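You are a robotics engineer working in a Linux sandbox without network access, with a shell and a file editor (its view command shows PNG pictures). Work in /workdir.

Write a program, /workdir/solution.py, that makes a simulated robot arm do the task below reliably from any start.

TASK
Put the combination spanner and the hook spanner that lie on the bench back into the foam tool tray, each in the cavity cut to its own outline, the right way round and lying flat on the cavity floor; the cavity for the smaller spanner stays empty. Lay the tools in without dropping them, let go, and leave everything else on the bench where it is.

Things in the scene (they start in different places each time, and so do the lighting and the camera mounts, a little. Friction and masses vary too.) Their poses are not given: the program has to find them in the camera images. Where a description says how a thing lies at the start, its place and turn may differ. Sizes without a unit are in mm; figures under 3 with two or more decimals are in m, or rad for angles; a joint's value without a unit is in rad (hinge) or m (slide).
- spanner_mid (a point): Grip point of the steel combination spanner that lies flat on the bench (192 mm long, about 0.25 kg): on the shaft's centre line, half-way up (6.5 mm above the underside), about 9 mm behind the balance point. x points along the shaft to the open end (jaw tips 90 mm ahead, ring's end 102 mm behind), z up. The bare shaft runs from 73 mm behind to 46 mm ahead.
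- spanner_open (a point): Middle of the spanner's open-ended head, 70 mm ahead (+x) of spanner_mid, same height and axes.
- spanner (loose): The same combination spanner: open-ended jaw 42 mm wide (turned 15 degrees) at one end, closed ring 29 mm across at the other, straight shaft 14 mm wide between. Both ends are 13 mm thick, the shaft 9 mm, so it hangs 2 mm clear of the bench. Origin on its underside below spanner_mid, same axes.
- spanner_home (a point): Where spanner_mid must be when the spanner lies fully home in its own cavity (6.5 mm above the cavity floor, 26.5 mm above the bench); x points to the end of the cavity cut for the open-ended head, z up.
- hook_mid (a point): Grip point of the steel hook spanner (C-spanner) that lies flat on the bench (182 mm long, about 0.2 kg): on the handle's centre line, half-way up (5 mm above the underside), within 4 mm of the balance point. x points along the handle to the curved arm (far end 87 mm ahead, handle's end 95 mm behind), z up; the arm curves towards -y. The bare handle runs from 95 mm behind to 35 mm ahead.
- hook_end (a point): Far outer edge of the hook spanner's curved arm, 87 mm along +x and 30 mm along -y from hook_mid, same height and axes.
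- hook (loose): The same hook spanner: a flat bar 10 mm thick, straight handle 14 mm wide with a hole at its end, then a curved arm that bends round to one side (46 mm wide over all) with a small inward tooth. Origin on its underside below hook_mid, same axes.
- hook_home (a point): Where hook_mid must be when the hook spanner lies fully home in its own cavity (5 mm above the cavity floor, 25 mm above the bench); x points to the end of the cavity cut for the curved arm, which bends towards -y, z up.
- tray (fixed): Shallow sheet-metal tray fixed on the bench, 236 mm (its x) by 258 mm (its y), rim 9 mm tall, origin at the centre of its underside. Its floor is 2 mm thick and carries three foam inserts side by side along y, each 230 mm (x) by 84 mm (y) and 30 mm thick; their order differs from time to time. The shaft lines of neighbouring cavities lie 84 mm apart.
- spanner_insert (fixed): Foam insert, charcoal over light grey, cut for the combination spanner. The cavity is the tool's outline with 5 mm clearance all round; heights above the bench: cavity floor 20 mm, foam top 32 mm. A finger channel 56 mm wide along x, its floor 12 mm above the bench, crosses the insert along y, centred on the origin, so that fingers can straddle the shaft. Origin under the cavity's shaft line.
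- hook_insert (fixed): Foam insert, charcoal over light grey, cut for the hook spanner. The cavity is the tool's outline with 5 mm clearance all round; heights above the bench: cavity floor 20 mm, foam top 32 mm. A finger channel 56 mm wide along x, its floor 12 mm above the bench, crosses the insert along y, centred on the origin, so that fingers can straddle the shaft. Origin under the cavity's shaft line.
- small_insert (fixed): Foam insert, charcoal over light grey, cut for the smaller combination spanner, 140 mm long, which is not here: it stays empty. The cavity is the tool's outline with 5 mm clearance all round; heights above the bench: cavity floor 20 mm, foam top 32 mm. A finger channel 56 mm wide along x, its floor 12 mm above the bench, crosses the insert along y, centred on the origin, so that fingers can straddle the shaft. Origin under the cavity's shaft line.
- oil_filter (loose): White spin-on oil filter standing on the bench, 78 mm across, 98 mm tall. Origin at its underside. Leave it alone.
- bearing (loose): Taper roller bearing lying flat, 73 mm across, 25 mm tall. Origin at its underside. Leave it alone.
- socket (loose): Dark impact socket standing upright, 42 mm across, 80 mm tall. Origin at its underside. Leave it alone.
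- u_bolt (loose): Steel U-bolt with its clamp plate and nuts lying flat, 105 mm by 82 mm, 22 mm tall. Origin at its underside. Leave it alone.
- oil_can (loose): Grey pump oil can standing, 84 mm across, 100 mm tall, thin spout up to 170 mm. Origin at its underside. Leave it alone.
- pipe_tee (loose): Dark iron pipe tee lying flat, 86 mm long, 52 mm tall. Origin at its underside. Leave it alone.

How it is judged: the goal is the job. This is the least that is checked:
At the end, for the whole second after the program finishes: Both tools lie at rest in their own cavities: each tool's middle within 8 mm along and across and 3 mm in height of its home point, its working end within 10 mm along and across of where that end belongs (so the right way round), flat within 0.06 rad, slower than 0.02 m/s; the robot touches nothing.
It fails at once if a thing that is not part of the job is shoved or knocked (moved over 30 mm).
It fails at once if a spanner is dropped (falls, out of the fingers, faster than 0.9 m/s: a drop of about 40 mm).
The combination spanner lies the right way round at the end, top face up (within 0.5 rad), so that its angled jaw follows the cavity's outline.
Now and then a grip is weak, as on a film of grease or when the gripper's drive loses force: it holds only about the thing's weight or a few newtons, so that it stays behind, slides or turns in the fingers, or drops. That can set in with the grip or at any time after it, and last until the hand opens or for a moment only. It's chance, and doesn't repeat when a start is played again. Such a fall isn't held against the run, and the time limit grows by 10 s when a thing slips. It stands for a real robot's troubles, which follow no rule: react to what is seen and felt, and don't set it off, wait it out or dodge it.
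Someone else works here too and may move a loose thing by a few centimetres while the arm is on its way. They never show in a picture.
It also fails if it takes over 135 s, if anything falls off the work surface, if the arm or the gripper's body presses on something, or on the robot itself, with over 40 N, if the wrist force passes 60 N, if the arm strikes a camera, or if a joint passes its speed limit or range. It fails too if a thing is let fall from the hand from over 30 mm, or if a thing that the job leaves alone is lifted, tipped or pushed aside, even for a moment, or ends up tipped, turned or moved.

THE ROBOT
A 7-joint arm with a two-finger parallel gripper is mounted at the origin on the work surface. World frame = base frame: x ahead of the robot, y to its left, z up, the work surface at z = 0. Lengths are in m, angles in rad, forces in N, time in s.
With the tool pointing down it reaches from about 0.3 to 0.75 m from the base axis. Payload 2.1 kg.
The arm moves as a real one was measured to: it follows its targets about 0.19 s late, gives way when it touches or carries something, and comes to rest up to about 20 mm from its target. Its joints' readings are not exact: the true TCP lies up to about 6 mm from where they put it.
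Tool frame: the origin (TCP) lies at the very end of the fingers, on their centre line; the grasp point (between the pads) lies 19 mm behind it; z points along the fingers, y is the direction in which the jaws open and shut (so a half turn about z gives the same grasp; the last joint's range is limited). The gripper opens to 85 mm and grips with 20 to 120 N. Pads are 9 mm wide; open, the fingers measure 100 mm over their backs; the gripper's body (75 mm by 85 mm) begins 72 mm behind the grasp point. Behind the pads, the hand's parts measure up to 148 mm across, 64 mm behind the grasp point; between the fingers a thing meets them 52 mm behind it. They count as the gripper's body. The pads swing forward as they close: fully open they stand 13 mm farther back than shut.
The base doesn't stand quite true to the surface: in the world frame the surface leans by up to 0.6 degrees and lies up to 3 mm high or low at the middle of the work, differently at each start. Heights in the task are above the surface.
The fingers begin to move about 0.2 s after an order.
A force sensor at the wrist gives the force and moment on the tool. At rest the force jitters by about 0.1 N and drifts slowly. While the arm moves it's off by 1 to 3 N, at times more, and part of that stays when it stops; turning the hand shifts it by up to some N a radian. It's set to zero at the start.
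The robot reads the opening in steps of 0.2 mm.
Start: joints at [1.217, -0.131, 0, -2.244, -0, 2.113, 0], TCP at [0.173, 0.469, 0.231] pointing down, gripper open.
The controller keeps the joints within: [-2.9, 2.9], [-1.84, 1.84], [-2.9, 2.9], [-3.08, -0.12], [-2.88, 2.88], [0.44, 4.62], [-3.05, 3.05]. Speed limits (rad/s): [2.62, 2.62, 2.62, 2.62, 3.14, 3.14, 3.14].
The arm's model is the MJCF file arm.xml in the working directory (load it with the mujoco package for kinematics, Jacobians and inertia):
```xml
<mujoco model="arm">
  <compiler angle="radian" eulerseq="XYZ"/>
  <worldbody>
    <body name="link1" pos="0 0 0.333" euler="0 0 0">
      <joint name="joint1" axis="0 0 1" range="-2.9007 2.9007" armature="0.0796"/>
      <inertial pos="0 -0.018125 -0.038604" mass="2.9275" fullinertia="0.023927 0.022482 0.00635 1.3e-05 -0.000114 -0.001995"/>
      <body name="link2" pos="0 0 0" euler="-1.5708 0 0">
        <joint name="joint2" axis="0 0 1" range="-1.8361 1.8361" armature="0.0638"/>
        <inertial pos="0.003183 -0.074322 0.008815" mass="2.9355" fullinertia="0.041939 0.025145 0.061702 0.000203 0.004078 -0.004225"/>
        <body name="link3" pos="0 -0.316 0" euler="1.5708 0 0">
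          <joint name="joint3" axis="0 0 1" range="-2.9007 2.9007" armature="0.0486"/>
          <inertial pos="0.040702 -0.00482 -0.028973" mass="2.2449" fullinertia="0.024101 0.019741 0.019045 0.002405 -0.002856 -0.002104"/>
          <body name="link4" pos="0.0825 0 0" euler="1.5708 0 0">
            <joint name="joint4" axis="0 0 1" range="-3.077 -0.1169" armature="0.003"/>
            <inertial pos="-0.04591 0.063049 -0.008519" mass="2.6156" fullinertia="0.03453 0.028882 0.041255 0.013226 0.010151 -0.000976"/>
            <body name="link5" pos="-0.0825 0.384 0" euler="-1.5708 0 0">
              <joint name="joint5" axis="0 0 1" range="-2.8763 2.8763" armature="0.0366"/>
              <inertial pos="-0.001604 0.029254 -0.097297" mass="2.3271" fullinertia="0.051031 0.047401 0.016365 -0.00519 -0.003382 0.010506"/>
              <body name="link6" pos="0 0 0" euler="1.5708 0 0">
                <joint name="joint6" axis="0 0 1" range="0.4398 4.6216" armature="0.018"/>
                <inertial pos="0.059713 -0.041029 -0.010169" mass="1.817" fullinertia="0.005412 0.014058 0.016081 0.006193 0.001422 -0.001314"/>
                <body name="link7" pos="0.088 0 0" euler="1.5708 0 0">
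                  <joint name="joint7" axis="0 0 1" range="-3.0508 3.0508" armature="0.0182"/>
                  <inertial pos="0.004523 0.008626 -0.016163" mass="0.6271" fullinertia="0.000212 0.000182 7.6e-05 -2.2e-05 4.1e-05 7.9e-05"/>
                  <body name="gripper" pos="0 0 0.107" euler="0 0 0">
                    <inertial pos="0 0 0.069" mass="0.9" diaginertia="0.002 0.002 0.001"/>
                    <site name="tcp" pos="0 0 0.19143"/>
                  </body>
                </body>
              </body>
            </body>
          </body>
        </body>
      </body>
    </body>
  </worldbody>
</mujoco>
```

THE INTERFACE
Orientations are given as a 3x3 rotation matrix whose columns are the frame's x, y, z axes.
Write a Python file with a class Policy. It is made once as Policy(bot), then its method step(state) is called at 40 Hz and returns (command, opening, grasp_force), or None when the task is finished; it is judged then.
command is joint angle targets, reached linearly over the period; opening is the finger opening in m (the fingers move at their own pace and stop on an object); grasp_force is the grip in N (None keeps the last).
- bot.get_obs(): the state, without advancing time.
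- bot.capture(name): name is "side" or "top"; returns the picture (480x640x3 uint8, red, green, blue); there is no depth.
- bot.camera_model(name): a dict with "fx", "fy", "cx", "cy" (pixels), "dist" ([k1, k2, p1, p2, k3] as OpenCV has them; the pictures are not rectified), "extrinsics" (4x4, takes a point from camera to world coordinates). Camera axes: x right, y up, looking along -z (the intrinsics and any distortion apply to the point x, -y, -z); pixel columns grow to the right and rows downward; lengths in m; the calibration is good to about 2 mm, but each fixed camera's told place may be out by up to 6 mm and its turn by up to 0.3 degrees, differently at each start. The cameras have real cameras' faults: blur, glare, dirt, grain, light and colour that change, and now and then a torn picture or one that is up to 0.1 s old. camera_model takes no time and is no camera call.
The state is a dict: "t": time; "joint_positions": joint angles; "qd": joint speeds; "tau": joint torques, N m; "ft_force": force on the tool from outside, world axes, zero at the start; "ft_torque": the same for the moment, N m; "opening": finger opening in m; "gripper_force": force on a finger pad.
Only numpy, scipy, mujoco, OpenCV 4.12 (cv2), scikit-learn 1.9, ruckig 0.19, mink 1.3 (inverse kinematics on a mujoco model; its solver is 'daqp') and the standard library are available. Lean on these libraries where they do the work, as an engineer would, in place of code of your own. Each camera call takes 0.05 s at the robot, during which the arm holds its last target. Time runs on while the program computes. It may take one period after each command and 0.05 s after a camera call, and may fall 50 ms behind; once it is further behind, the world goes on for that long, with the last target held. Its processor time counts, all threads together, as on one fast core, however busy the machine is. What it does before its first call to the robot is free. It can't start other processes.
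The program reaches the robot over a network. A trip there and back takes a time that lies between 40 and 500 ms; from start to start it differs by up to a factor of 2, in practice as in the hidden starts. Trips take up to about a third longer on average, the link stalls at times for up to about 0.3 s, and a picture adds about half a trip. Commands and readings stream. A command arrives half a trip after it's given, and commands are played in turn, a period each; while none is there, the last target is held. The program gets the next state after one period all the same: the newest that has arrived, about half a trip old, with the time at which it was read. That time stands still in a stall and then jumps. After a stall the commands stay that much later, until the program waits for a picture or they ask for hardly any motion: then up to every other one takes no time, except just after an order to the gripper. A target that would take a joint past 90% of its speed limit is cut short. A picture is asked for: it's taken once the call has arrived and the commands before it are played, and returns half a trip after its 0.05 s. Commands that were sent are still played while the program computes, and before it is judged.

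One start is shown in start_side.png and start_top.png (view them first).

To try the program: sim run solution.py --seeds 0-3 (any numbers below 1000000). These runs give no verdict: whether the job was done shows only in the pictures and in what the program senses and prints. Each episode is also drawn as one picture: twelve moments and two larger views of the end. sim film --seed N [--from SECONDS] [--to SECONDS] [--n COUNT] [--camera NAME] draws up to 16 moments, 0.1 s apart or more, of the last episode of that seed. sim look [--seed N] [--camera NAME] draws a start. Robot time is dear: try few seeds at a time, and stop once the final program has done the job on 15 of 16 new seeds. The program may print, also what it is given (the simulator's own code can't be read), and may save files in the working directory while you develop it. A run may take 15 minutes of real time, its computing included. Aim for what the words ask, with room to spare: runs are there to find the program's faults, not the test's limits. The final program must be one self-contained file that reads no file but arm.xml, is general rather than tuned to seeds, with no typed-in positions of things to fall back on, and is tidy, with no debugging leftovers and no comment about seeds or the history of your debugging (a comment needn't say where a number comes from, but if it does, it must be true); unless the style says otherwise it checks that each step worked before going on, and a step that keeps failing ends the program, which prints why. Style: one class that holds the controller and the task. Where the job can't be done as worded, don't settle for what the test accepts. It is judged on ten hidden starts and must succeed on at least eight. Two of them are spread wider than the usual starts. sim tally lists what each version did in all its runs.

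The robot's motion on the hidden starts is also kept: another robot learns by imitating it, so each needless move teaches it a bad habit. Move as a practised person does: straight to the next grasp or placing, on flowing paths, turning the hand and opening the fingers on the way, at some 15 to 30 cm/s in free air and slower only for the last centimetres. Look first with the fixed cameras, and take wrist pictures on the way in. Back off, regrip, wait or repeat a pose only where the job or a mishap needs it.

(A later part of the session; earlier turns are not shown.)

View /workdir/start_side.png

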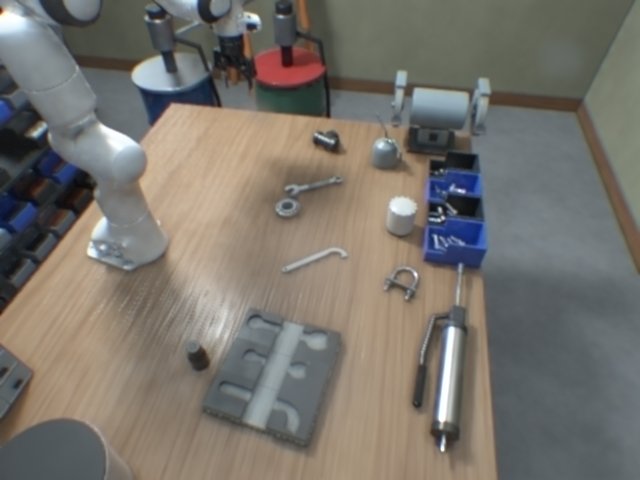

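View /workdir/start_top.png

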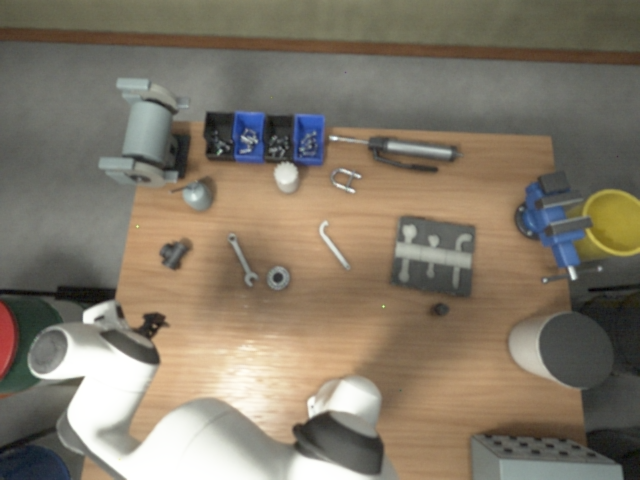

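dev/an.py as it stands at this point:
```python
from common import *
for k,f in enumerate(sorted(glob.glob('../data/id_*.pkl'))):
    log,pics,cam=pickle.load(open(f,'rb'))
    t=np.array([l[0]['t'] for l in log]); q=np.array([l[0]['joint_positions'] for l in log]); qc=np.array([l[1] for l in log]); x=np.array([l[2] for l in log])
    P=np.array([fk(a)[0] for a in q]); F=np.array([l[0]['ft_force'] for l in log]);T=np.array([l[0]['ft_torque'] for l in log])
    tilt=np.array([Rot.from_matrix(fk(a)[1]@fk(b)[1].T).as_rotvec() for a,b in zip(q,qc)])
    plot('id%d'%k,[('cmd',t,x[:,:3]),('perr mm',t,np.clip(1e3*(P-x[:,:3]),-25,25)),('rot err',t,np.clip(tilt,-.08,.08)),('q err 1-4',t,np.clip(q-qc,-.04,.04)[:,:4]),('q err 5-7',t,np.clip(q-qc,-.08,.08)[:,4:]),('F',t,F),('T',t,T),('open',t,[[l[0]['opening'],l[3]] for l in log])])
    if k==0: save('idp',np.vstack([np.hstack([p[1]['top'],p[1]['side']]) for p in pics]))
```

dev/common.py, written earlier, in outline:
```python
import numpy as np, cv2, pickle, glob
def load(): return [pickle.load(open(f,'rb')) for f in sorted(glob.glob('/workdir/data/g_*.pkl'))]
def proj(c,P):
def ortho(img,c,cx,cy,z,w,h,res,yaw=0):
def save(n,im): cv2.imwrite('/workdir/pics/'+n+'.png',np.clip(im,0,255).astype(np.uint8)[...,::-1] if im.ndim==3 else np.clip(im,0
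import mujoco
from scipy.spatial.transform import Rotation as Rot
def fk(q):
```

```bash
cd /workdir; cat > solution.py <<'E'
"""Put the combination spanner and the hook spanner back into their foam cavities.

Vision: layered outline models of the tray and the tools are fitted to high-pass filtered
pictures. The held tool is measured again just above its cavity, in the same camera as the
tray, so that the errors of the camera mount and of the arm's readings drop out.
Motion: blended jerk-limited paths, sent through an inverse model of the arm's soft servo.
Heights are found by touch.

A hand pose is (x, y, z, yaw) of the TCP, pointing down. A thing's pose is
(x, y, z, yaw, pitch) of its origin. Units are m, rad, N and s unless marked mm.
"""
import itertools

import cv2
import mink
import mujoco
import numpy as np
import ruckig
from scipy import ndimage, optimize
from scipy.spatial.transform import Rotation

DT = 0.025

# The arm's servo, fitted to recorded torques: joint springs and dampers, Cartesian ones at
# the wrist, and for each joint a dry friction and a constant load.
JOINT_STIFFNESS = np.diag([40.0, 30, 50, 25, 35, 25, 10])
JOINT_DAMPING = np.diag([4.0, 6, 5, 5, 3, 2, 1])
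WRIST_STIFFNESS = np.diag([400.0, 400, 400, 15, 15, 15])
WRIST_DAMPING = np.diag([37.0, 37, 37, 2, 2, 2])
FRICTION = np.array([0.85, 1.17, 0.0, 0.92, 0.0, 0.69, 0.54])
JOINT_LOAD = np.array([-0.75, -1.75, 0.3, 0.72, 0.0, -0.13, 0.0])
SERVO_DELAY = 0.1
WRIST_TURN_LIMIT = 2.95

TRAVEL_SPEED, LIFT_SPEED, TOUCH_SPEED, TURN_SPEED = 0.28, 0.18, 0.035, 1.7
BUMP_FORCE = 22.0
GRIP_FORCE = 60.0
GRASP_OPENING, RELEASE_OPENING, SHAFT_WIDTH = 0.048, 0.034, 0.014
HOVER = 0.062            # height of the fingertips in travel and while looking at a tool
PLACE_HOVER = 0.056      # height of a held tool's underside while it is lined up
MAX_GRASPS = 5           # for each tool
TIME_BUDGET = 120.0

FOAM_TOP, FOAM_DARK, CAVITY_FLOOR, CHANNEL_FLOOR = 0.032, 0.024, 0.020, 0.012
INSERT_PITCH, SHAFT_OFFSET = 0.084, 0.0075
TOOLS = ("spanner", "hook")
THICKNESS = {"spanner": 0.013, "hook": 0.010}
WEIGHT = {"spanner": 2.45, "hook": 2.0}
BALANCE = {"spanner": 0.008, "hook": 0.0}

CAMERAS = ("top", "side")
MAP_X, MAP_Y, MAP_STEP = (0.12, 0.92), (-0.62, 0.68), 0.004   # the searched part of the bench
OUTLINE_HALF = 170       # outlines are distance maps with 1 mm cells, this far from the origin
LENS_BLUR, SHADING_BLUR = 1.1, 1.5   # pixels
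GOOD_FIT = 0.3           # least share of the picture's detail that a model must explain


def wrap(angle):
    return (angle + np.pi) % (2 * np.pi) - np.pi


def heading(yaw):
    return np.array([np.cos(yaw), np.sin(yaw)])


def to_world(pose, points):
    return Rotation.from_euler("ZY", pose[3:5]).apply(points) + pose[:3]


def box_corners(half_x, half_y, heights):
    return np.array(list(itertools.product((-half_x, half_x), (-half_y, half_y), heights)))


class Policy:
    def __init__(self, bot):
        cv2.setNumThreads(1)
        self.model = mujoco.MjModel.from_xml_path("arm.xml")
        self.data = mujoco.MjData(self.model)
        self.configuration = mink.Configuration(self.model)
        self.make_outlines()

        self.bot = bot
        self.cameras = {name: dict(bot.camera_model(name)) for name in CAMERAS}
        self.state = bot.get_obs()
        self.q = np.array(self.state["joint_positions"])     # where the arm is meant to be
        self.command = self.q.copy()
        self.opening = 0.085
        self.payload = 0.0
        self.trips = []                  # measured network round trips
        self.start_pose = self.hand_pose(self.q)

        self.tray = self.order = self.clearance = None
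        self.empty_tray = {}             # first picture of each camera
        self.pictures = {}               # latest picture of each camera
        self.tools = {}                  # latest pose of each tool
        self.bench_height = 0.0          # as the arm's readings have it, at the last grasp
        self.tray_height = None          # the same under the tray, once felt
        self.script = self.job()

    def step(self, state):
        self.state = state
        try:
            next(self.script)
        except StopIteration:
            return None
        except RuntimeError as reason:
            print(f"Stopped at {state['t']:.1f} s: {reason}")
            return None
        return self.command, self.opening, GRIP_FORCE

    # ------------------------------------------------------------------ the task

    def job(self):
        self.survey()
        placed = None
        for name in self.plan_order():
            yield from self.put_away(name)
        print("Both tools lie in their cavities.")

    def put_away(self, name):
        for _ in range(MAX_GRASPS):
            if self.state["t"] > TIME_BUDGET:
                raise RuntimeError(f"no time is left to put the {name} away")
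            grip = yield from self.pick(name)
            if grip and (yield from self.place(name, grip)):
                return
            raise RuntimeError("failed")
        raise RuntimeError(f"the {name} is not in its cavity after {MAX_GRASPS} grasps")

    def plan_order(self):
        """The order of the tools with the least travel."""
        def cost(order):
            hand, total = self.start_pose, 0.0
            for name in order:
                grasp, home, _ = self.plan_grasp(name, hand)
                total += self.effort(hand, grasp) + self.effort(grasp, home)
                hand = home
            return total
        return min(itertools.permutations(TOOLS), key=cost)

    def plan_grasp(self, name, hand, turns=(0.0, np.pi)):
        """Hand poses at the tool and at its cavity, and the hand's turn against the tool."""
        options = []
        for turn in turns:
            poses = []
            for tool in (self.tools[name], self.home(name)):
                point = to_world(tool, [BALANCE[name], 0, 0])
                azimuth = np.arctan2(point[1], point[0])
                poses.append(np.r_[point, azimuth + wrap(tool[3] + turn - azimuth)])
            grasp, home = poses
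            cost = self.effort(hand, grasp) + self.effort(grasp, home)
            cost += 20 * sum(self.limit_turn(pose) for pose in (grasp, home, home, home))
            housing = grasp[:2] + 0.1 * heading(grasp[3])
            cost += 3 * (self.room(housing) < 0.05)
            options.append((cost, grasp, home, turn))
        return min(options, key=lambda option: option[0])[1:]

    @staticmethod
    def limit_turn(pose):
        """Keep the pose's yaw within the last joint's range; returns the angle cut off."""
        turn = pose[3] - np.arctan2(pose[1], pose[0])
        excess = turn - np.clip(turn, -WRIST_TURN_LIMIT, WRIST_TURN_LIMIT)
        pose[3] -= excess
        return abs(excess)

    @staticmethod
    def effort(start, goal):
        return max(np.linalg.norm(goal[:2] - start[:2]) / TRAVEL_SPEED,
                   abs(goal[3] - start[3]) / TURN_SPEED) + 0.2 * abs(goal[3] - start[3])

    def home(self, name):
        across = (self.order.index(name) - 1) * INSERT_PITCH + SHAFT_OFFSET
        return np.r_[to_world(self.tray, [0, across, CAVITY_FLOOR]), self.tray[3], 0.0]

    def pick(self, name):
        grasp, home, turn = self.plan_grasp(name, self.hand_pose(self.q))
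        yield from self.travel(grasp + [0, 0, HOVER, 0], opening=GRASP_OPENING)
        self.capture("side")
        pose, score = self.fit_tool(name, self.tools[name], ["side"])
        print(name, "relook", (pose - self.tools[name]) * 1000, score)
        self.tools[name] = pose
        self.rebase()
        grasp, home, turn = self.plan_grasp(name, self.hand_pose(self.q), [turn])
        yield from self.lower(grasp + [0, 0, self.bench_height - 0.011, 0], 0.022)
        touch = self.hand_pose(self.state["joint_positions"])
        print("touch", (touch - grasp) * 1000, self.state["ft_force"])
        self.bench_height = touch[2] + 0.003
        self.rebase()
        self.opening = 0.0
        yield from self.follow(self.compose(touch, [([0, 0, 0.004, 0], 0, self.ramp(0.004, LIFT_SPEED))]))
        yield from self.settle(0.35)
        self.rebase()
        print("grip", self.state["opening"], self.state["gripper_force"], (self.hand_pose(self.q) - grasp) * 1000, self.state["ft_force"])
        return {"home": home, "turn": turn, "gap": self.hand_pose(self.q)[2] - self.bench_height}

    def place(self, name, grip):
        base = self.bench_height if self.tray_height is None else self.tray_height
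        level = base + grip["gap"]
        goal = grip["home"].copy()
        goal[2] = level + PLACE_HOVER
        self.payload = WEIGHT[name]
        background = self.pictures["side"]
        yield from self.travel(goal, carried=True)
        yield from self.hold(0.1)
        self.capture("side")
        self.rebase()
        hand = self.hand_pose(self.q)
        guess = np.r_[hand[:2] - BALANCE[name] * heading(hand[3] - grip["turn"]), hand[2] - level,
                      hand[3] - grip["turn"], 0.0]
        pose, score = self.fit_tool(name, guess, ["side"], background={"side": background})
        print(name, "hover err", (hand - goal) * 1000, "held", (pose - guess) * 1000, score)
        goal[:2] = hand[:2] + self.home(name)[:2] - pose[:2]
        goal[2] = level + CAVITY_FLOOR
        yield from self.lower(goal - [0, 0, 0.007, 0], 0.02)
        self.rebase()
        print("seat", (self.hand_pose(self.q) - goal) * 1000, self.state["ft_force"], self.state["ft_torque"])
        self.tray_height = self.hand_pose(self.q)[2] - CAVITY_FLOOR - grip["gap"]
        self.payload = 0.0
        self.opening = RELEASE_OPENING
        yield from self.hold(0.5)
        yield from self.travel(self.hand_pose(self.q) + [0, 0, 0.08, 0])
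        self.capture("side")
        return True

    # ------------------------------------------------------------------ motion

    def hand_pose(self, q):
        self.data.qpos[:] = q
        mujoco.mj_kinematics(self.model, self.data)
        site = self.data.site("tcp")
        rough_yaw = q[0] + q[2] - q[6]
        return np.r_[site.xpos, rough_yaw + wrap(np.arctan2(site.xmat[3], site.xmat[0]) - rough_yaw)]

    def rebase(self):
        """Go on from where the resting arm really is; this also takes any pressure off."""
        self.q = np.array(self.state["joint_positions"])

    def solve_path(self, poses):
        """Joint path from self.q through hand poses. Joints 3 and 5 are left where they are."""
        hand = mink.FrameTask("tcp", "site", position_cost=1.0, orientation_cost=0.3)
        posture = mink.PostureTask(self.model, cost=[0, 0, 30, 0, 30, 0, 0])
        posture.set_target(self.q)
        self.configuration.update(self.q)
        path = []
        for pose in [poses[0], *poses, poses[-1]]:
            down = mink.SO3(np.r_[0.0, heading(pose[3] / 2), 0.0])
            hand.set_target(mink.SE3.from_rotation_and_translation(down, pose[:3]))
            velocity = mink.solve_ik(self.configuration, [hand, posture], DT, "daqp", 1e-9, limits=[])
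            self.configuration.integrate_inplace(velocity, DT)
            path.append(self.configuration.q)
        path = np.array(path[1:])
        if np.linalg.norm(self.hand_pose(path[-1])[:3] - poses[-1][:3]) > 0.005:
            raise RuntimeError(f"{poses[-1][:3].round(3)} is out of reach")
        fade = np.clip(1 - np.arange(len(path)) / min(12, len(path) - 1), 0, 1)
        return path + np.outer(fade ** 2 * (3 - 2 * fade), self.q - path[0])

    def servo(self, q, velocity=np.zeros(7), acceleration=np.zeros(7), direction=np.zeros(7)):
        """Set the joint target that makes the soft arm pass through q."""
        model, data = self.model, self.data
        data.qpos[:] = self.q = q
        mujoco.mj_fwdPosition(model, data)
        wrist, tcp, inertial = np.zeros((6, 7)), np.zeros((3, 7)), np.zeros(7)
        mujoco.mj_jacBody(model, data, wrist[:3], wrist[3:], model.body("link7").id)
        mujoco.mj_jacSite(model, data, tcp, None, model.site("tcp").id)
        mujoco.mj_mulM(model, data, inertial, acceleration)
        torque = (inertial + (JOINT_DAMPING + wrist.T @ WRIST_DAMPING @ wrist) @ velocity
                  + FRICTION * direction + JOINT_LOAD + self.payload * tcp[2])
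        target = q + np.linalg.solve(JOINT_STIFFNESS + wrist.T @ WRIST_STIFFNESS @ wrist, torque)
        self.command = np.clip(target, model.jnt_range[:, 0] + 0.01, model.jnt_range[:, 1] - 0.01)

    def follow(self, poses, stop=lambda: False, events=()):
        """Run along hand poses. Brakes and returns False on a bump or when stop() says so."""
        path = self.solve_path(poses)
        rest_force = np.array(self.state["ft_force"])
        finished, i = True, 0
        while i < len(path):
            bumped = np.linalg.norm(self.state["ft_force"] - rest_force) > BUMP_FORCE
            if finished and (bumped or stop()):
                finished = False
                ticks = i + np.r_[0, np.cumsum(np.linspace(1, 0, 8 if bumped else 14))]
                brake = [np.interp(ticks, np.arange(len(path)), joint) for joint in path.T]
                path = np.vstack([path[:i], np.transpose(brake)])
            near = path[np.clip(np.arange(i - 2, i + 3), 0, len(path) - 1)]
            rates = np.diff(near, axis=0) / DT
            self.servo(path[i], rates[1:3].mean(0), (rates[2:] - rates[:2]).mean(0) / (2 * DT),
                       np.tanh(rates / 0.001).mean(0))
            for tick, opening in events:
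                if i == tick:
                    self.opening = opening
            i += 1
            yield
        return finished

    def hold(self, seconds):
        self.servo(self.q)
        for _ in range(round(seconds / DT)):
            yield

    def settle(self, seconds=0.0):
        """Wait until the readings show the arm at rest after the last command."""
        seen_at = self.state["t"] + np.median(self.trips) + SERVO_DELAY + seconds
        self.servo(self.q)
        while self.state["t"] < seen_at or (np.abs(self.state["qd"]).max() > 0.02
                                            and self.state["t"] < seen_at + 1.0):
            yield

    @staticmethod
    def ramp(distance, speed, turn=0.0):
        """Jerk-limited progress from 0 to 1, one value a period, for a move with a turn."""
        size = max(abs(distance) / speed, abs(turn) / TURN_SPEED, 1e-3)
        request, trajectory = ruckig.InputParameter(1), ruckig.Trajectory(1)
        request.target_position = [size]
        request.max_velocity, request.max_acceleration, request.max_jerk = [1.0], [3.2], [20.0]
        ruckig.Ruckig(1).calculate(request, trajectory)
        times = np.linspace(0, trajectory.duration, int(np.ceil(trajectory.duration / DT)) + 1)
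        return np.array([trajectory.at_time(t)[0][0] for t in times]) / size

    @staticmethod
    def compose(start, moves):
        """Hand poses from overlapping moves, each (change of pose, first tick, ramp)."""
        ticks = np.arange(max(first + len(ramp) for _, first, ramp in moves))
        return start + sum(np.outer(ramp[np.clip(ticks - first, 0, len(ramp) - 1)], change)
                           for change, first, ramp in moves)

    def travel(self, goal, carried=False, opening=None, stop=lambda: False):
        """One flowing move: up out of the work, across above whatever is in the way, down."""
        start = self.hand_pose(self.q)
        change = (goal - start) * [1, 1, 0, 1]
        room = self.room_on_way(start, change, carried)
        safe = 0.0 if room > 0.045 else 0.125 if room > 0.02 else 0.19
        cruise = max(safe, goal[2], HOVER if start[2] < HOVER else 0.0)
        across = self.ramp(np.linalg.norm(change[:2]), TRAVEL_SPEED, change[3])
        up = self.ramp(cruise - start[2], LIFT_SPEED)
        down = self.ramp(goal[2] - cruise, LIFT_SPEED)
        if cruise < start[2] and len(up) < len(across):
            up = across
        first = int(np.argmax(start[2] + up * (cruise - start[2]) >= min(max(safe - 0.02, 0.042), cruise - 0.005)))
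        last = first + len(across) - (12 if safe else len(down))
        poses = self.compose(start, [([0, 0, cruise - start[2], 0], 0, up), (change, first, across),
                                     ([0, 0, goal[2] - cruise, 0], max(last, first), down)])
        events = [] if opening is None else [(first + len(across) // 4, opening)]
        return (yield from self.follow(poses, stop, events))

    def lower(self, goal, slow_part, stop=lambda: False):
        """Line up over the goal while coming down, and take the last stretch slowly."""
        start = self.hand_pose(self.q)
        change = (goal - start) * [1, 1, 0, 1]
        slow_part = min(slow_part, start[2] - goal[2])
        fast_part = start[2] - goal[2] - slow_part
        across = self.ramp(np.linalg.norm(change[:2]), 0.1, 2 * change[3])
        fast = self.ramp(fast_part, LIFT_SPEED)
        first = max(0, len(across) + 3 - len(fast))
        poses = self.compose(start, [(change, 0, across), ([0, 0, -fast_part, 0], first, fast),
                                     ([0, 0, -slow_part, 0], max(0, first + len(fast) - 12),
                                      self.ramp(slow_part, TOUCH_SPEED))])
        yield from self.follow(poses, stop)
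        yield from self.settle()

    def room(self, points):
        """Least distance from points on the bench to anything tall."""
        cells = (np.reshape(points, (-1, 2)) - [MAP_X[0], MAP_Y[0]]) / MAP_STEP
        return ndimage.map_coordinates(self.clearance, cells.T, order=1, mode="nearest").min()

    def room_on_way(self, start, change, carried):
        reach, width = (0.105, 0.02) if carried else (0.02, 0.035)
        poses = start + np.outer(np.linspace(0, 1, 40), change)
        return self.room([pose[:2] + along * heading(pose[3]) for pose in poses
                          for along in np.linspace(-reach, reach, 7)]) - width

    # ------------------------------------------------------------------ shapes

    def make_outlines(self):
        """Signed distance maps of the tools and of the foam; the figures here are in mm."""
        cells = np.arange(-OUTLINE_HALF, OUTLINE_HALF + 1, dtype=np.float32)
        x, y = np.meshgrid(cells, cells)

        def box(y, x0, x1, y0, y1):
            a, b = np.maximum(x0 - x, x - x1), np.maximum(y0 - y, y - y1)
            return np.hypot(np.maximum(a, 0), np.maximum(b, 0)) + np.minimum(np.maximum(a, b), 0)

        def spanner(y, scale, solid):
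            cos, sin = heading(np.radians(15))
            u, v = (x - 70 * scale) * cos + y * sin, y * cos - (x - 70 * scale) * sin
            jaw = np.maximum(np.hypot(u, v) - 21 * scale, u - (16 if solid else 19) * scale)
            ring = np.hypot(x + 87.5 * scale, y) - 14.5 * scale
            if not solid:
                jaw = np.maximum(jaw, 9 - np.hypot(np.minimum(u - 0.7, 0), v))
                ring = np.maximum(ring, -4.5 - ring)
            return np.min([jaw, ring, box(y, -75 * scale, 52 * scale, -7 * scale, 7 * scale)], 0)

        def hook(y, solid):
            handle = np.hypot(x - np.clip(x, -88, 37), y) - 7
            radius = np.hypot(x - 50, y + 30)
            arm = np.max([radius - 37, 26 - radius, 38 - x, -39 - y], 0)
            if not solid:
                handle = np.maximum(handle, 3.7 - np.hypot(x + 88, y))
            return np.min([handle, arm, box(y, 70.5, 80, -39, -15 if solid else -31)], 0)

        cavity = {"spanner": lambda y: spanner(y, 1.0, True), "hook": lambda y: hook(y, True),
                  "small": lambda y: spanner(y, 0.73, True)}
        outlines = {"spanner": spanner(y, 1.0, False), "hook": hook(y, False),
                    "pan": box(y, -118, 118, -129, 129), "foam": box(y, -115, 115, -126, 126)}
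        outlines["banks"] = np.maximum(outlines["foam"], 28 - np.abs(x))
        for name in TOOLS:
            outlines[name + " upside down"] = outlines[name][::-1]
        self.orders = list(itertools.permutations(cavity))
        for order in self.orders:
            cut = np.min([cavity[name](y - 1000 * ((i - 1) * INSERT_PITCH + SHAFT_OFFSET))
                          for i, name in enumerate(order)], 0)
            outlines[order] = np.maximum(outlines["banks"], 5 - cut)
        self.outlines = {key: (value / 1000).astype(np.float32) for key, value in outlines.items()}

    def stamp(self, picture, yaw, half_size):
        """A picture on the outline grid, turned by yaw and sampled like the bench map."""
        cells = round(half_size / MAP_STEP)
        cos, sin = heading(yaw) * MAP_STEP * 1000
        matrix = np.array([[sin, cos], [cos, -sin]])
        matrix = np.c_[matrix, OUTLINE_HALF - matrix @ [cells, cells]]
        return cv2.warpAffine(picture, matrix, (2 * cells + 1, 2 * cells + 1),
                              flags=cv2.INTER_LINEAR | cv2.WARP_INVERSE_MAP,
                              borderMode=cv2.BORDER_REPLICATE)

    def soft_mask(self, key, grow=0.0):
        return np.clip(0.5 - (self.outlines[key] - grow) / 0.005, 0, 1)

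    # ------------------------------------------------------------------ cameras

    def capture(self, camera):
        before = self.state["t"]
        self.pictures[camera] = self.bot.capture(camera).astype(np.float32)
        self.state = self.bot.get_obs()
        self.trips.append(np.clip((self.state["t"] - before - 0.05) / 1.5, 0.04, 0.7))

    def project(self, camera, points):
        lens = self.cameras[camera]
        mount, (k1, k2, _, _, k3) = np.asarray(lens["extrinsics"]), lens["dist"]
        local = (np.asarray(points) - mount[:3, 3]) @ mount[:3, :3]
        ideal = local[..., :2] / local[..., 2:] * [-1, 1]
        r2 = np.minimum(np.sum(ideal ** 2, -1, keepdims=True), 2.0)
        distorted = ideal * (1 + r2 * (k1 + r2 * (k2 + r2 * k3)))
        return distorted * [lens["fx"], lens["fy"]] + [lens["cx"], lens["cy"]]

    @staticmethod
    def map_points(height):
        x, y = np.meshgrid(np.arange(*MAP_X, MAP_STEP), np.arange(*MAP_Y, MAP_STEP), indexing="ij")
        return np.dstack([x, y, np.full_like(x, height)])

    def bench_map(self, camera, picture, height):
        """The picture laid out on a level plane; rows run along x and columns along y."""
        pixels = self.project(camera, self.map_points(height)).astype(np.float32)
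        return cv2.remap(picture, pixels, None, cv2.INTER_LINEAR, borderMode=cv2.BORDER_REPLICATE)

    def region(self, camera, points):
        """Mask of the pixels that the convex hull of the points covers."""
        mask = np.zeros(self.pictures[camera].shape[:2], np.uint8)
        hull = cv2.convexHull(self.project(camera, points).round().astype(np.int32))
        return cv2.fillConvexPoly(mask, hull, 1) > 0

    def hidden_by_arm(self, camera):
        """Mask of the pixels that the arm and the hand may cover."""
        self.hand_pose(self.state["joint_positions"])
        site = self.data.site("tcp")
        finger = self.state["opening"] / 2 + 0.012
        parts = [box_corners(0.014, finger, (0.0, -0.045)), box_corners(0.025, finger + 0.035, (-0.04, -0.12)),
                 box_corners(0.05, 0.05, (-0.085, -0.3)), box_corners(0.05, 0.07, (-0.12, -0.2)) + [0.07, 0, 0]]
        parts = [part @ site.xmat.reshape(3, 3).T + site.xpos for part in parts]
        joints = [self.data.body(name).xpos for name in ("link7", "link5", "link4", "link2")]
        cube = box_corners(0.075, 0.075, (-0.075, 0.075))
        parts += [np.vstack([a + cube, b + cube]) for a, b in zip(joints, joints[1:])]
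        return np.any([self.region(camera, part) for part in parts], 0)

    def patch(self, camera, points):
        """The part of the latest picture round the points, with the ray of each pixel."""
        lens, region = self.cameras[camera], self.region(camera, points)
        left, top, width, height = cv2.boundingRect(region.astype(np.uint8))
        if min(width, height) < 8:
            return None
        window = np.s_[top:top + height, left:left + width]
        pixels = np.dstack(np.mgrid[window][::-1]).astype(np.float32)
        matrix = np.array([[lens["fx"], 0, lens["cx"]], [0, lens["fy"], lens["cy"]], [0, 0, 1]])
        ideal = cv2.undistortPoints(pixels.reshape(-1, 1, 2), matrix, np.asarray(lens["dist"]))
        rays = np.dstack([ideal.reshape(height, width, 2) * [1, -1], -np.ones((height, width))])
        mount = np.asarray(lens["extrinsics"])
        return {"window": window, "used": (region & ~self.hidden_by_arm(camera))[window],
                "detail": self.detail(self.pictures[camera][window]),
                "eye": mount[:3, 3], "rays": (rays @ mount[:3, :3].T).astype(np.float32),
                "pixel": float(np.linalg.norm(mount[:3, 3] - points.mean(0)) / lens["fx"])}

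    # ------------------------------------------------------------------ model fitting

    @staticmethod
    def detail(picture, blur=0.0):
        """The picture without its shading; blur makes a drawn one as soft as the lens would."""
        if blur:
            picture = cv2.GaussianBlur(picture, (7, 7), blur)
        return picture - cv2.GaussianBlur(picture, (9, 9), SHADING_BLUR)

    def slicer(self, patch, pose):
        """A function that draws an outline, at some heights of a thing at pose, into the patch."""
        rotation = Rotation.from_euler("ZY", pose[3:5]).as_matrix().astype(np.float32)
        eye = ((patch["eye"] - pose[:3]) @ rotation).astype(np.float32) * 1000
        rays = patch["rays"] @ rotation
        slopes = rays[..., :2] / rays[..., 2:]

        def draw(key, *heights):
            distances = [cv2.remap(self.outlines[key], eye[:2] + OUTLINE_HALF + (1000 * z - eye[2]) * slopes,
                                   None, cv2.INTER_LINEAR, borderMode=cv2.BORDER_REPLICATE) for z in heights]
            return np.clip(0.5 - np.min(distances, 0) / patch["pixel"], 0, 1)
        return draw

    @staticmethod
    def unexplained(features, detail):
        """What is left of the detail when each feature gets its best colour."""
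        features = features.astype(float)
        normal = features.T @ features + 1e-2 * np.eye(features.shape[1])
        return detail - features @ np.linalg.solve(normal, features.T @ detail)

    def tray_residual(self, patch, pose):
        draw = self.slicer(patch, pose)
        layers = np.maximum.accumulate([
            draw(self.order, FOAM_TOP), draw(self.order, FOAM_DARK), draw(self.order, CAVITY_FLOOR),
            draw("banks", CAVITY_FLOOR), draw("banks", CHANNEL_FLOOR), draw("foam", CHANNEL_FLOOR),
            draw("pan", 0.009, 0.0)])
        top, dark_wall, pale_wall, floor, channel_wall, channel, rim = np.diff(layers, axis=0, prepend=np.float32(0))
        wall, floors, bench = pale_wall + channel_wall, floor + channel, 1 - layers[-1]
        inside = draw("foam", FOAM_TOP)
        by_foam, by_pan = (cv2.GaussianBlur(layers[i], (15, 15), 2.5) for i in (2, -1))
        (foam_v, foam_u), (pan_v, pan_u) = np.gradient(5 * by_foam), np.gradient(5 * by_pan)
        features = [top, dark_wall, dark_wall * foam_u, wall * inside, wall * (1 - inside), wall * foam_u,
                    floor, channel, floors * by_foam, floors * foam_u, floors * foam_v, rim,
                    bench * by_pan, bench * pan_u, bench * pan_v]
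        features = self.detail(np.dstack(features), LENS_BLUR)[patch["used"]]
        return self.unexplained(features, patch["detail"][patch["used"]])

    def tool_residual(self, patch, shape, pose):
        draw = self.slicer(patch, pose)
        thickness = THICKNESS[shape.split()[0]]
        top = draw(shape, min(thickness, 0.012))
        whole = np.maximum(top, draw(shape, 0.6 * thickness, 0.002))
        rows, columns = np.indices(top.shape, np.float32) / 50
        layers = cv2.GaussianBlur(np.dstack([top, top * rows, top * columns, whole - top, whole]), (7, 7), LENS_BLUR)
        features = self.detail(layers[..., :4])[patch["used"]]
        behind = self.detail(patch["background"] * (1 - layers[..., 4:]))[patch["used"]]
        return self.unexplained(features, patch["detail"][patch["used"]] - behind)

    @staticmethod
    def refine(residual, pose, free, steps=10):
        """Robust least squares over the free entries of the pose."""
        units = np.eye(5)[free] * [0.001, 0.001, 0.001, 0.01, 0.01]

        def error(x):
            return residual(pose + x @ units).ravel()
        start = np.zeros(len(free))
        result = optimize.least_squares(error, start, lambda x: optimize.approx_fprime(x, error, 0.3),
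                                        loss="soft_l1", f_scale=np.std(error(start)) + 1e-6,
                                        x_scale=4.0, ftol=1e-3, max_nfev=steps)
        return pose + result.x @ units, result.fun

    def fit_tray(self, camera, pose):
        patch = self.patch(camera, to_world(pose, box_corners(0.135, 0.145, (0, FOAM_TOP))))
        if patch is None or patch["used"].sum() < 1000:
            return pose, 0.0
        pose, left = self.refine(lambda p: self.tray_residual(patch, p), pose, [0, 1, 3], 12)
        return pose, 1 - np.mean(left ** 2) / np.mean(patch["detail"][patch["used"]] ** 2)

    def background(self, camera, earlier):
        """The scene without the tools: the tray from an earlier picture, and plain bench."""
        picture = self.pictures[camera]
        plain = cv2.medianBlur(picture.astype(np.uint8), 25).astype(np.float32)
        tray = self.region(camera, to_world(self.tray, box_corners(0.135, 0.145, (0, FOAM_TOP))))
        gain = np.median((picture[tray] + 1) / (earlier[tray] + 1), 0).astype(np.float32)
        blend = cv2.blur(tray.astype(np.float32), (9, 9))[..., None]
        return blend * earlier * gain + (1 - blend) * plain

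    def fit_tool(self, shape, pose, cameras, free=(0, 1, 3), background=None):
        patches = []
        for camera in cameras:
            patch = self.patch(camera, to_world(pose, box_corners(0.12, 0.045, (0, 0.013))))
            if patch is not None and patch["used"].sum() > 200:
                patch["background"] = self.background(camera, (background or self.empty_tray)[camera])[patch["window"]]
                patches.append(patch)
        if not patches:
            return pose, 0.0
        bare = [(p["detail"] - self.detail(p["background"]))[p["used"]] for p in patches]
        scales = [np.sqrt(np.mean(b ** 2)) + 1e-6 for b in bare]
        pose, left = self.refine(lambda at: np.vstack([self.tool_residual(p, shape, at) / s
                                                       for p, s in zip(patches, scales)]), pose, list(free))
        return pose, 1 - np.mean(left ** 2)

    # ------------------------------------------------------------------ finding things

    def survey(self):
        for camera in CAMERAS:
            self.capture(camera)
        self.empty_tray = dict(self.pictures)
        self.find_tray()
        for name in TOOLS:
            found = self.search(name, CAMERAS)
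            print(name, found)
            self.tools[name] = found[0]
        self.map_obstacles()

    def find_tray(self):
        """Pose and insert order of the tray; the cameras are then shifted to agree on it."""
        maps = [np.log(self.bench_map(camera, self.pictures[camera], 0.028) + 10) for camera in CAMERAS]
        red = sum(m[..., 0] - cv2.GaussianBlur(m[..., 0], (0, 0), 12) for m in maps)
        dark = {order: -self.soft_mask(order) for order in self.orders}
        typical = np.mean(list(dark.values()), 0)
        half = 0.164

        def match(area, picture, yaw):
            scores = cv2.matchTemplate(area, self.stamp(picture, yaw, half), cv2.TM_CCOEFF_NORMED)
            return scores.max(), np.array(np.unravel_index(scores.argmax(), scores.shape))

        (_, corner), rough_yaw = max(((match(red, typical, yaw), yaw) for yaw in np.radians(np.arange(0, 180, 6))),
                                     key=lambda found: found[0][0])
        corner, size = np.maximum(corner - 4, 0), 2 * round(half / MAP_STEP) + 9
        area = red[corner[0]:corner[0] + size, corner[1]:corner[1] + size]
        yaws = rough_yaw + np.radians([-3, 0, 3, 177, 180, 183])
        (_, cell), self.order, yaw = max(((match(area, dark[order], yaw), order, yaw)
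                                          for order in self.orders for yaw in yaws), key=lambda found: found[0][0])
        guess = np.r_[(corner + cell) * MAP_STEP + half + [MAP_X[0], MAP_Y[0]], 0, wrap(yaw), 0]
        poses, scores = zip(*(self.fit_tray(camera, guess) for camera in CAMERAS))
        print("tray", self.order, np.round(poses, 4)[:, [0, 1, 3]].tolist(), np.round(scores, 2))
        self.tray = np.mean(poses, 0)
        for camera, pose in zip(CAMERAS, poses):
            shift = np.eye(4)
            shift[:3, :3] = Rotation.from_euler("z", self.tray[3] - pose[3]).as_matrix()
            shift[:3, 3] = self.tray[:3] - shift[:3, :3] @ pose[:3]
            self.cameras[camera]["extrinsics"] = shift @ self.cameras[camera]["extrinsics"]

    def candidates(self, shape, cameras, height, count=3):
        """Rough poses at which something steel-coloured has the tool's outline."""
        steel = 0
        for camera in cameras:
            blue = np.log((self.pictures[camera][..., 2] + 10) / (self.background(camera, self.empty_tray[camera])[..., 2] + 10))
            steel = steel + self.bench_map(camera, np.tanh(3 * blue) * ~self.hidden_by_arm(camera), height + 0.011)
        body = self.soft_mask(shape)
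        rim = self.soft_mask(shape, 0.009) - body
        kernel = body / body.sum() - rim / rim.sum()
        yaws = np.radians(np.arange(0, 360, 6))
        scores = np.array([cv2.filter2D(steel, -1, self.stamp(kernel, yaw, 0.116)) for yaw in yaws])
        points = self.map_points(height)
        scores *= np.abs(np.linalg.norm(points[..., :2], axis=2) - 0.535) < 0.265
        poses = []
        for _ in range(count):
            turn, row, column = np.unravel_index(scores.argmax(), scores.shape)
            poses.append(np.r_[points[row, column], yaws[turn], 0])
            scores[np.arange(turn - 4, turn + 5) % len(yaws), max(row - 10, 0):row + 11, max(column - 10, 0):column + 11] = 0
        return poses

    def search(self, name, cameras):
        fits = [self.fit_tool(name, pose, cameras) for pose in self.candidates(name, cameras, 0.0)]
        print([round(f[1], 2) for f in fits])
        return max(fits, key=lambda fit: fit[1])

    def map_obstacles(self):
        """Distance to the nearest tall thing: where neither camera sees wood, from the bench up."""
        tall = True
        for camera in CAMERAS:
            picture = cv2.GaussianBlur(self.pictures[camera], (0, 0), 1.2) + 3
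            warmth = np.log(picture[..., 0] / picture[..., 2])
            tray = self.region(camera, to_world(self.tray, box_corners(0.11, 0.12, (FOAM_TOP,))))
            wood = self.region(camera, box_corners(0.2, 0.4, (0,)) + [0.525, 0, 0]) & ~tray
            limit = (np.median(warmth[tray]) + np.median(warmth[wood])) / 2
            for height in (0.005, 0.02, 0.035, 0.05):
                tall = tall & (self.bench_map(camera, warmth, height) < limit)
        local = (self.map_points(0.0) - self.tray[:3]) @ Rotation.from_euler("z", self.tray[3]).as_matrix()
        tall &= np.any(np.abs(local[..., :2]) > [0.125, 0.136], 2)
        tall = ndimage.binary_opening(tall, np.ones((3, 3)))
        self.clearance = ndimage.distance_transform_edt(~tall) * MAP_STEP
E
cat > dev/offl.py <<'E'
import sys,os,time; sys.path.insert(0,'/workdir'); os.chdir('/workdir')
from common import *
import solution
np.set_printoptions(precision=3,suppress=True,linewidth=170)
class Bot:
    def __init__(s,d,k=0): s.d=d; s.k=k; s.n={'top':0,'side':0}
    def get_obs(s): return s.d['obs']
    def camera_model(s,n): return s.d['cam'][n]
    def capture(s,n):
        s.n[n]+=1; return s.d['img'][n][(s.k+s.n[n]-1)%len(s.d['img'][n])]
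if __name__=='__main__':
  out=[]
  for i,d in enumerate(load()):
    print('---',i, 'frame diffs',[round(float(np.abs(cv2.GaussianBlur(a.astype(np.float32)/a.mean()-b.astype(np.float32)/b.mean(),(0,0),1.5)).max()),2) for n in('top','side') for a,b in zip(d['img'][n],d['img'][n][1:])])
    P=solution.Policy(Bot(d)); t=time.process_time(); P.survey(); print('cpu',time.process_time()-t)
    im=P.bench_map('top',P.pictures['top'],0.01).copy(); im[P.clearance==0]=(255,0,0)
    hand=P.start_pose
    for n in P.plan_order():
        g,h,turn=P.plan_grasp(n,hand); print(n,g,h,turn,'room',round(P.room_on_way(hand,g-hand,False),3),round(P.room_on_way(g,h-g,True),3)); hand=h
        for p in(P.tools[n],P.home(n)):
            a,b=[tuple(((solution.to_world(p,[u,0,0])[:2]-[.12,-.62])/.004)[::-1].round().astype(int)) for u in(0,.09)]; cv2.line(im,a,b,(0,255,0) if n=='hook' else(0,0,255))
    out.append(cv2.resize(im[::-1,::-1],None,fx=1.6,fy=1.6))
  out+=[out[0]*0]*2
  save('z',np.vstack([np.hstack(out[i:i+3]) for i in range(0,12,3)]))
E
cd dev; export OMP_NUM_THREADS=1 OPENBLAS_NUM_THREADS=1; python offl.py
```

View /workdir/pics/z.png

```text
--- 0 frame diffs [0.06, 0.18, 0.57, 0.1, 0.19, 0.19]
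tray ('spanner', 'hook', 'small') [[0.4912, -0.1144, 0.2231], [0.4974, -0.1252, 0.2206]] [0.79 0.63]
[np.float64(0.68), np.float64(0.3), np.float64(0.43)]
spanner (array([0.524, 0.164, 0.   , 0.808, 0.   ]), np.float64(0.6782917251753584))
[np.float64(0.68), np.float64(0.35), np.float64(0.35)]
hook (array([0.569, 0.275, 0.   , 2.982, 0.   ]), np.float64(0.6847297146993581))
cpu 2.071467011
hook [0.569 0.275 0.    2.982] [ 0.493 -0.113  0.02   0.222] 0.0 room 0.068 -0.001
spanner [0.53  0.17  0.    0.808] [ 0.519 -0.193  0.02   0.222] 0.0 room 0.114 0.063
--- 1 frame diffs [0.13, 0.07, 0.14, 0.05, 0.04, 0.01]
tray ('small', 'spanner', 'hook') [[0.61, -0.1593, -0.246], [0.6043, -0.1602, -0.2437]] [0.81 0.65]
[np.float64(0.8), np.float64(0.43), np.float64(0.37)]
spanner (array([0.487, 0.148, 0.   , 1.532, 0.   ]), np.float64(0.7959339699476525))
[np.float64(0.83), np.float64(0.55), np.float64(0.39)]
hook (array([0.619, 0.3  , 0.   , 4.398, 0.   ]), np.float64(0.834836985574229))
cpu 1.9791565920000003
spanner [0.488 0.156 0.    1.532] [ 0.617 -0.154  0.02  -0.245] 0.0 room -0.035 -0.02
hook [ 0.619  0.3    0.    -1.885] [ 0.629 -0.071  0.02  -0.245] 0.0 room 0.069 0.041
--- 2 frame diffs [0.23, 0.23, 0.25, 0.21]
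tray ('hook', 'spanner', 'small') [[0.5715, -0.2302, -0.2086], [0.5729, -0.2302, -0.2008]] [0.52 0.69]
[np.float64(0.78), np.float64(0.38), np.float64(0.44)]
spanner (array([0.523, 0.356, 0.   , 6.084, 0.   ]), np.float64(0.7784987926911996))
[np.float64(0.81), np.float64(0.57), np.float64(0.37)]
hook (array([0.538, 0.213, 0.   , 0.623, 0.   ]), np.float64(0.8131312032592041))
cpu 1.9720969220000004
spanner [ 0.531  0.355  0.    -0.2  ] [ 0.582 -0.224  0.02  -0.205] 0.0 room 0.057 0.034
hook [0.538 0.213 0.    0.623] [ 0.557 -0.305  0.02  -0.205] 0.0 room 0.106 0.047
--- 3 frame diffs [0.14, 0.12, 0.05, 0.23]
tray ('hook', 'small', 'spanner') [[0.4555, -0.1569, 0.0411], [0.4597, -0.1578, 0.0424]] [0.71 0.61]
[np.float64(0.75), np.float64(0.42), np.float64(0.35)]
spanner (array([0.649, 0.031, 0.   , 5.222, 0.   ]), np.float64(0.7469008741186207))
[np.float64(0.77), np.float64(0.28), np.float64(0.27)]
hook (array([0.473, 0.277, 0.   , 0.645, 0.   ]), np.float64(0.7689869298968715))
cpu 1.82499303
hook [0.473 0.277 0.    0.645] [ 0.461 -0.234  0.02   0.042] 0.0 room 0.079 0.048
spanner [ 0.653  0.024  0.    -1.061] [ 0.462 -0.066  0.02   0.042] 0.0 room -0.016 -0.016
--- 4 frame diffs [0.06, 0.06, 0.26, 0.46]
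tray ('spanner', 'hook', 'small') [[0.5659, -0.1511, -0.213], [0.5678, -0.152, -0.2111]] [0.72 0.63]
[np.float64(0.75), np.float64(0.45), np.float64(0.37)]
spanner (array([0.525, 0.151, 0.   , 5.25 , 0.   ]), np.float64(0.7505844864050892))
[np.float64(0.71), np.float64(0.33), np.float64(0.29)]
hook (array([0.591, 0.28 , 0.   , 6.199, 0.   ]), np.float64(0.7070753291948713))
cpu 1.6242511959999995
hook [ 0.591  0.28   0.    -0.084] [ 0.568 -0.144  0.02  -0.212] 0.0 room 0.083 -0.02
spanner [ 0.529  0.144  0.    -1.033] [ 0.559 -0.228  0.02  -0.212] 0.0 room -0.035 -0.02
--- 5 frame diffs [0.01, 0.03, 0.09, 0.09]
tray ('small', 'spanner', 'hook') [[0.6137, -0.2441, -0.1122], [0.6183, -0.2482, -0.104]] [0.82 0.63]
[np.float64(0.68), np.float64(0.29), np.float64(0.33)]
spanner (array([0.534, 0.263, 0.   , 1.39 , 0.   ]), np.float64(0.6804061458739592))
[np.float64(0.71), np.float64(0.44), np.float64(0.22)]
hook (array([0.59 , 0.007, 0.   , 2.308, 0.   ]), np.float64(0.7105849580894357))
cpu 2.1747253650000005
spanner [0.536 0.271 0.    1.39 ] [ 0.625 -0.24   0.02  -0.108] 0.0 room -0.035 -0.015
hook [0.59  0.007 0.    2.308] [ 0.626 -0.155  0.02  -0.108] 0.0 room 0.182 0.119
--- 6 frame diffs [0.31, 0.27, 0.08, 0.15]
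tray ('hook', 'spanner', 'small') [[0.4995, -0.2696, -0.0567], [0.5013, -0.2638, -0.0633]] [0.46 0.67]
[np.float64(0.75), np.float64(0.31), np.float64(0.43)]
spanner (array([0.518, 0.372, 0.   , 1.397, 0.   ]), np.float64(0.751144133292061))
[np.float64(0.73), np.float64(0.48), np.float64(0.33)]
hook (array([0.583, 0.178, 0.   , 1.907, 0.   ]), np.float64(0.7329712676121689))
cpu 1.8625999119999985
spanner [0.52  0.38  0.    1.397] [ 0.509 -0.26   0.02  -0.06 ] 0.0 room 0.107 0.057
hook [ 0.583  0.178  0.    -1.234] [ 0.496 -0.343  0.02  -3.202] 3.141592653589793 room 0.075 0.09
--- 7 frame diffs [0.45, 0.53, 0.29, 0.29]
tray ('hook', 'spanner', 'small') [[0.5116, -0.2559, 0.1389], [0.5091, -0.2608, 0.1419]] [0.7  0.65]
[np.float64(0.8), np.float64(0.35), np.float64(0.32)]
spanner (array([0.492, 0.217, 0.   , 3.778, 0.   ]), np.float64(0.7969498237679793))
[np.float64(0.85), np.float64(0.6), np.float64(0.41)]
hook (array([0.46 , 0.034, 0.   , 1.117, 0.   ]), np.float64(0.8531591767098696))
cpu 1.9567214659999994
spanner [0.486 0.212 0.    0.636] [ 0.517 -0.25   0.02  -3.001] 3.141592653589793 room -0.025 0.038
hook [ 0.46   0.034  0.    -2.024] [ 0.521 -0.334  0.02  -3.001] 3.141592653589793 room 0.127 0.049
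--- 8 frame diffs [0.31, 0.35, 0.04, 0.03]
tray ('spanner', 'small', 'hook') [[0.5538, -0.2048, 0.1354], [0.546, -0.2057, 0.142]] [0.5  0.65]
[np.float64(0.66), np.float64(0.38), np.float64(0.35)]
spanner (array([0.578, 0.124, 0.   , 5.78 , 0.   ]), np.float64(0.6627556855037477))
[np.float64(0.73), np.float64(0.55), np.float64(0.26)]
hook (array([0.534, 0.271, 0.   , 6.212, 0.   ]), np.float64(0.7279410987097241))
cpu 2.1299065680000027
hook [ 0.534  0.271  0.    -0.071] [ 0.537 -0.115  0.02   0.139] 0.0 room 0.054 0.049
spanner [ 0.585  0.12   0.    -0.503] [ 0.568 -0.28   0.02   0.139] 0.0 room 0.115 0.097
--- 9 frame diffs [0.11, 0.08, 0.05, 0.1]
tray ('hook', 'small', 'spanner') [[0.613, -0.2574, -0.1388], [0.6108, -0.2557, -0.1332]] [0.71 0.6 ]
[np.float64(0.8), np.float64(0.32), np.float64(0.2)]
spanner (array([0.515, 0.062, 0.   , 3.433, 0.   ]), np.float64(0.8040392059514376))
[np.float64(0.73), np.float64(0.44), np.float64(0.33)]
hook (array([0.559, 0.228, 0.   , 2.107, 0.   ]), np.float64(0.7292250002932166))
cpu 2.1686741039999973
hook [0.559 0.228 0.    2.107] [ 0.601 -0.332  0.02  -0.136] 0.0 room 0.076 0.07
spanner [ 0.507  0.06   0.    -2.832] [ 0.632 -0.167  0.02  -0.136] 0.0 room 0.153 0.103
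```

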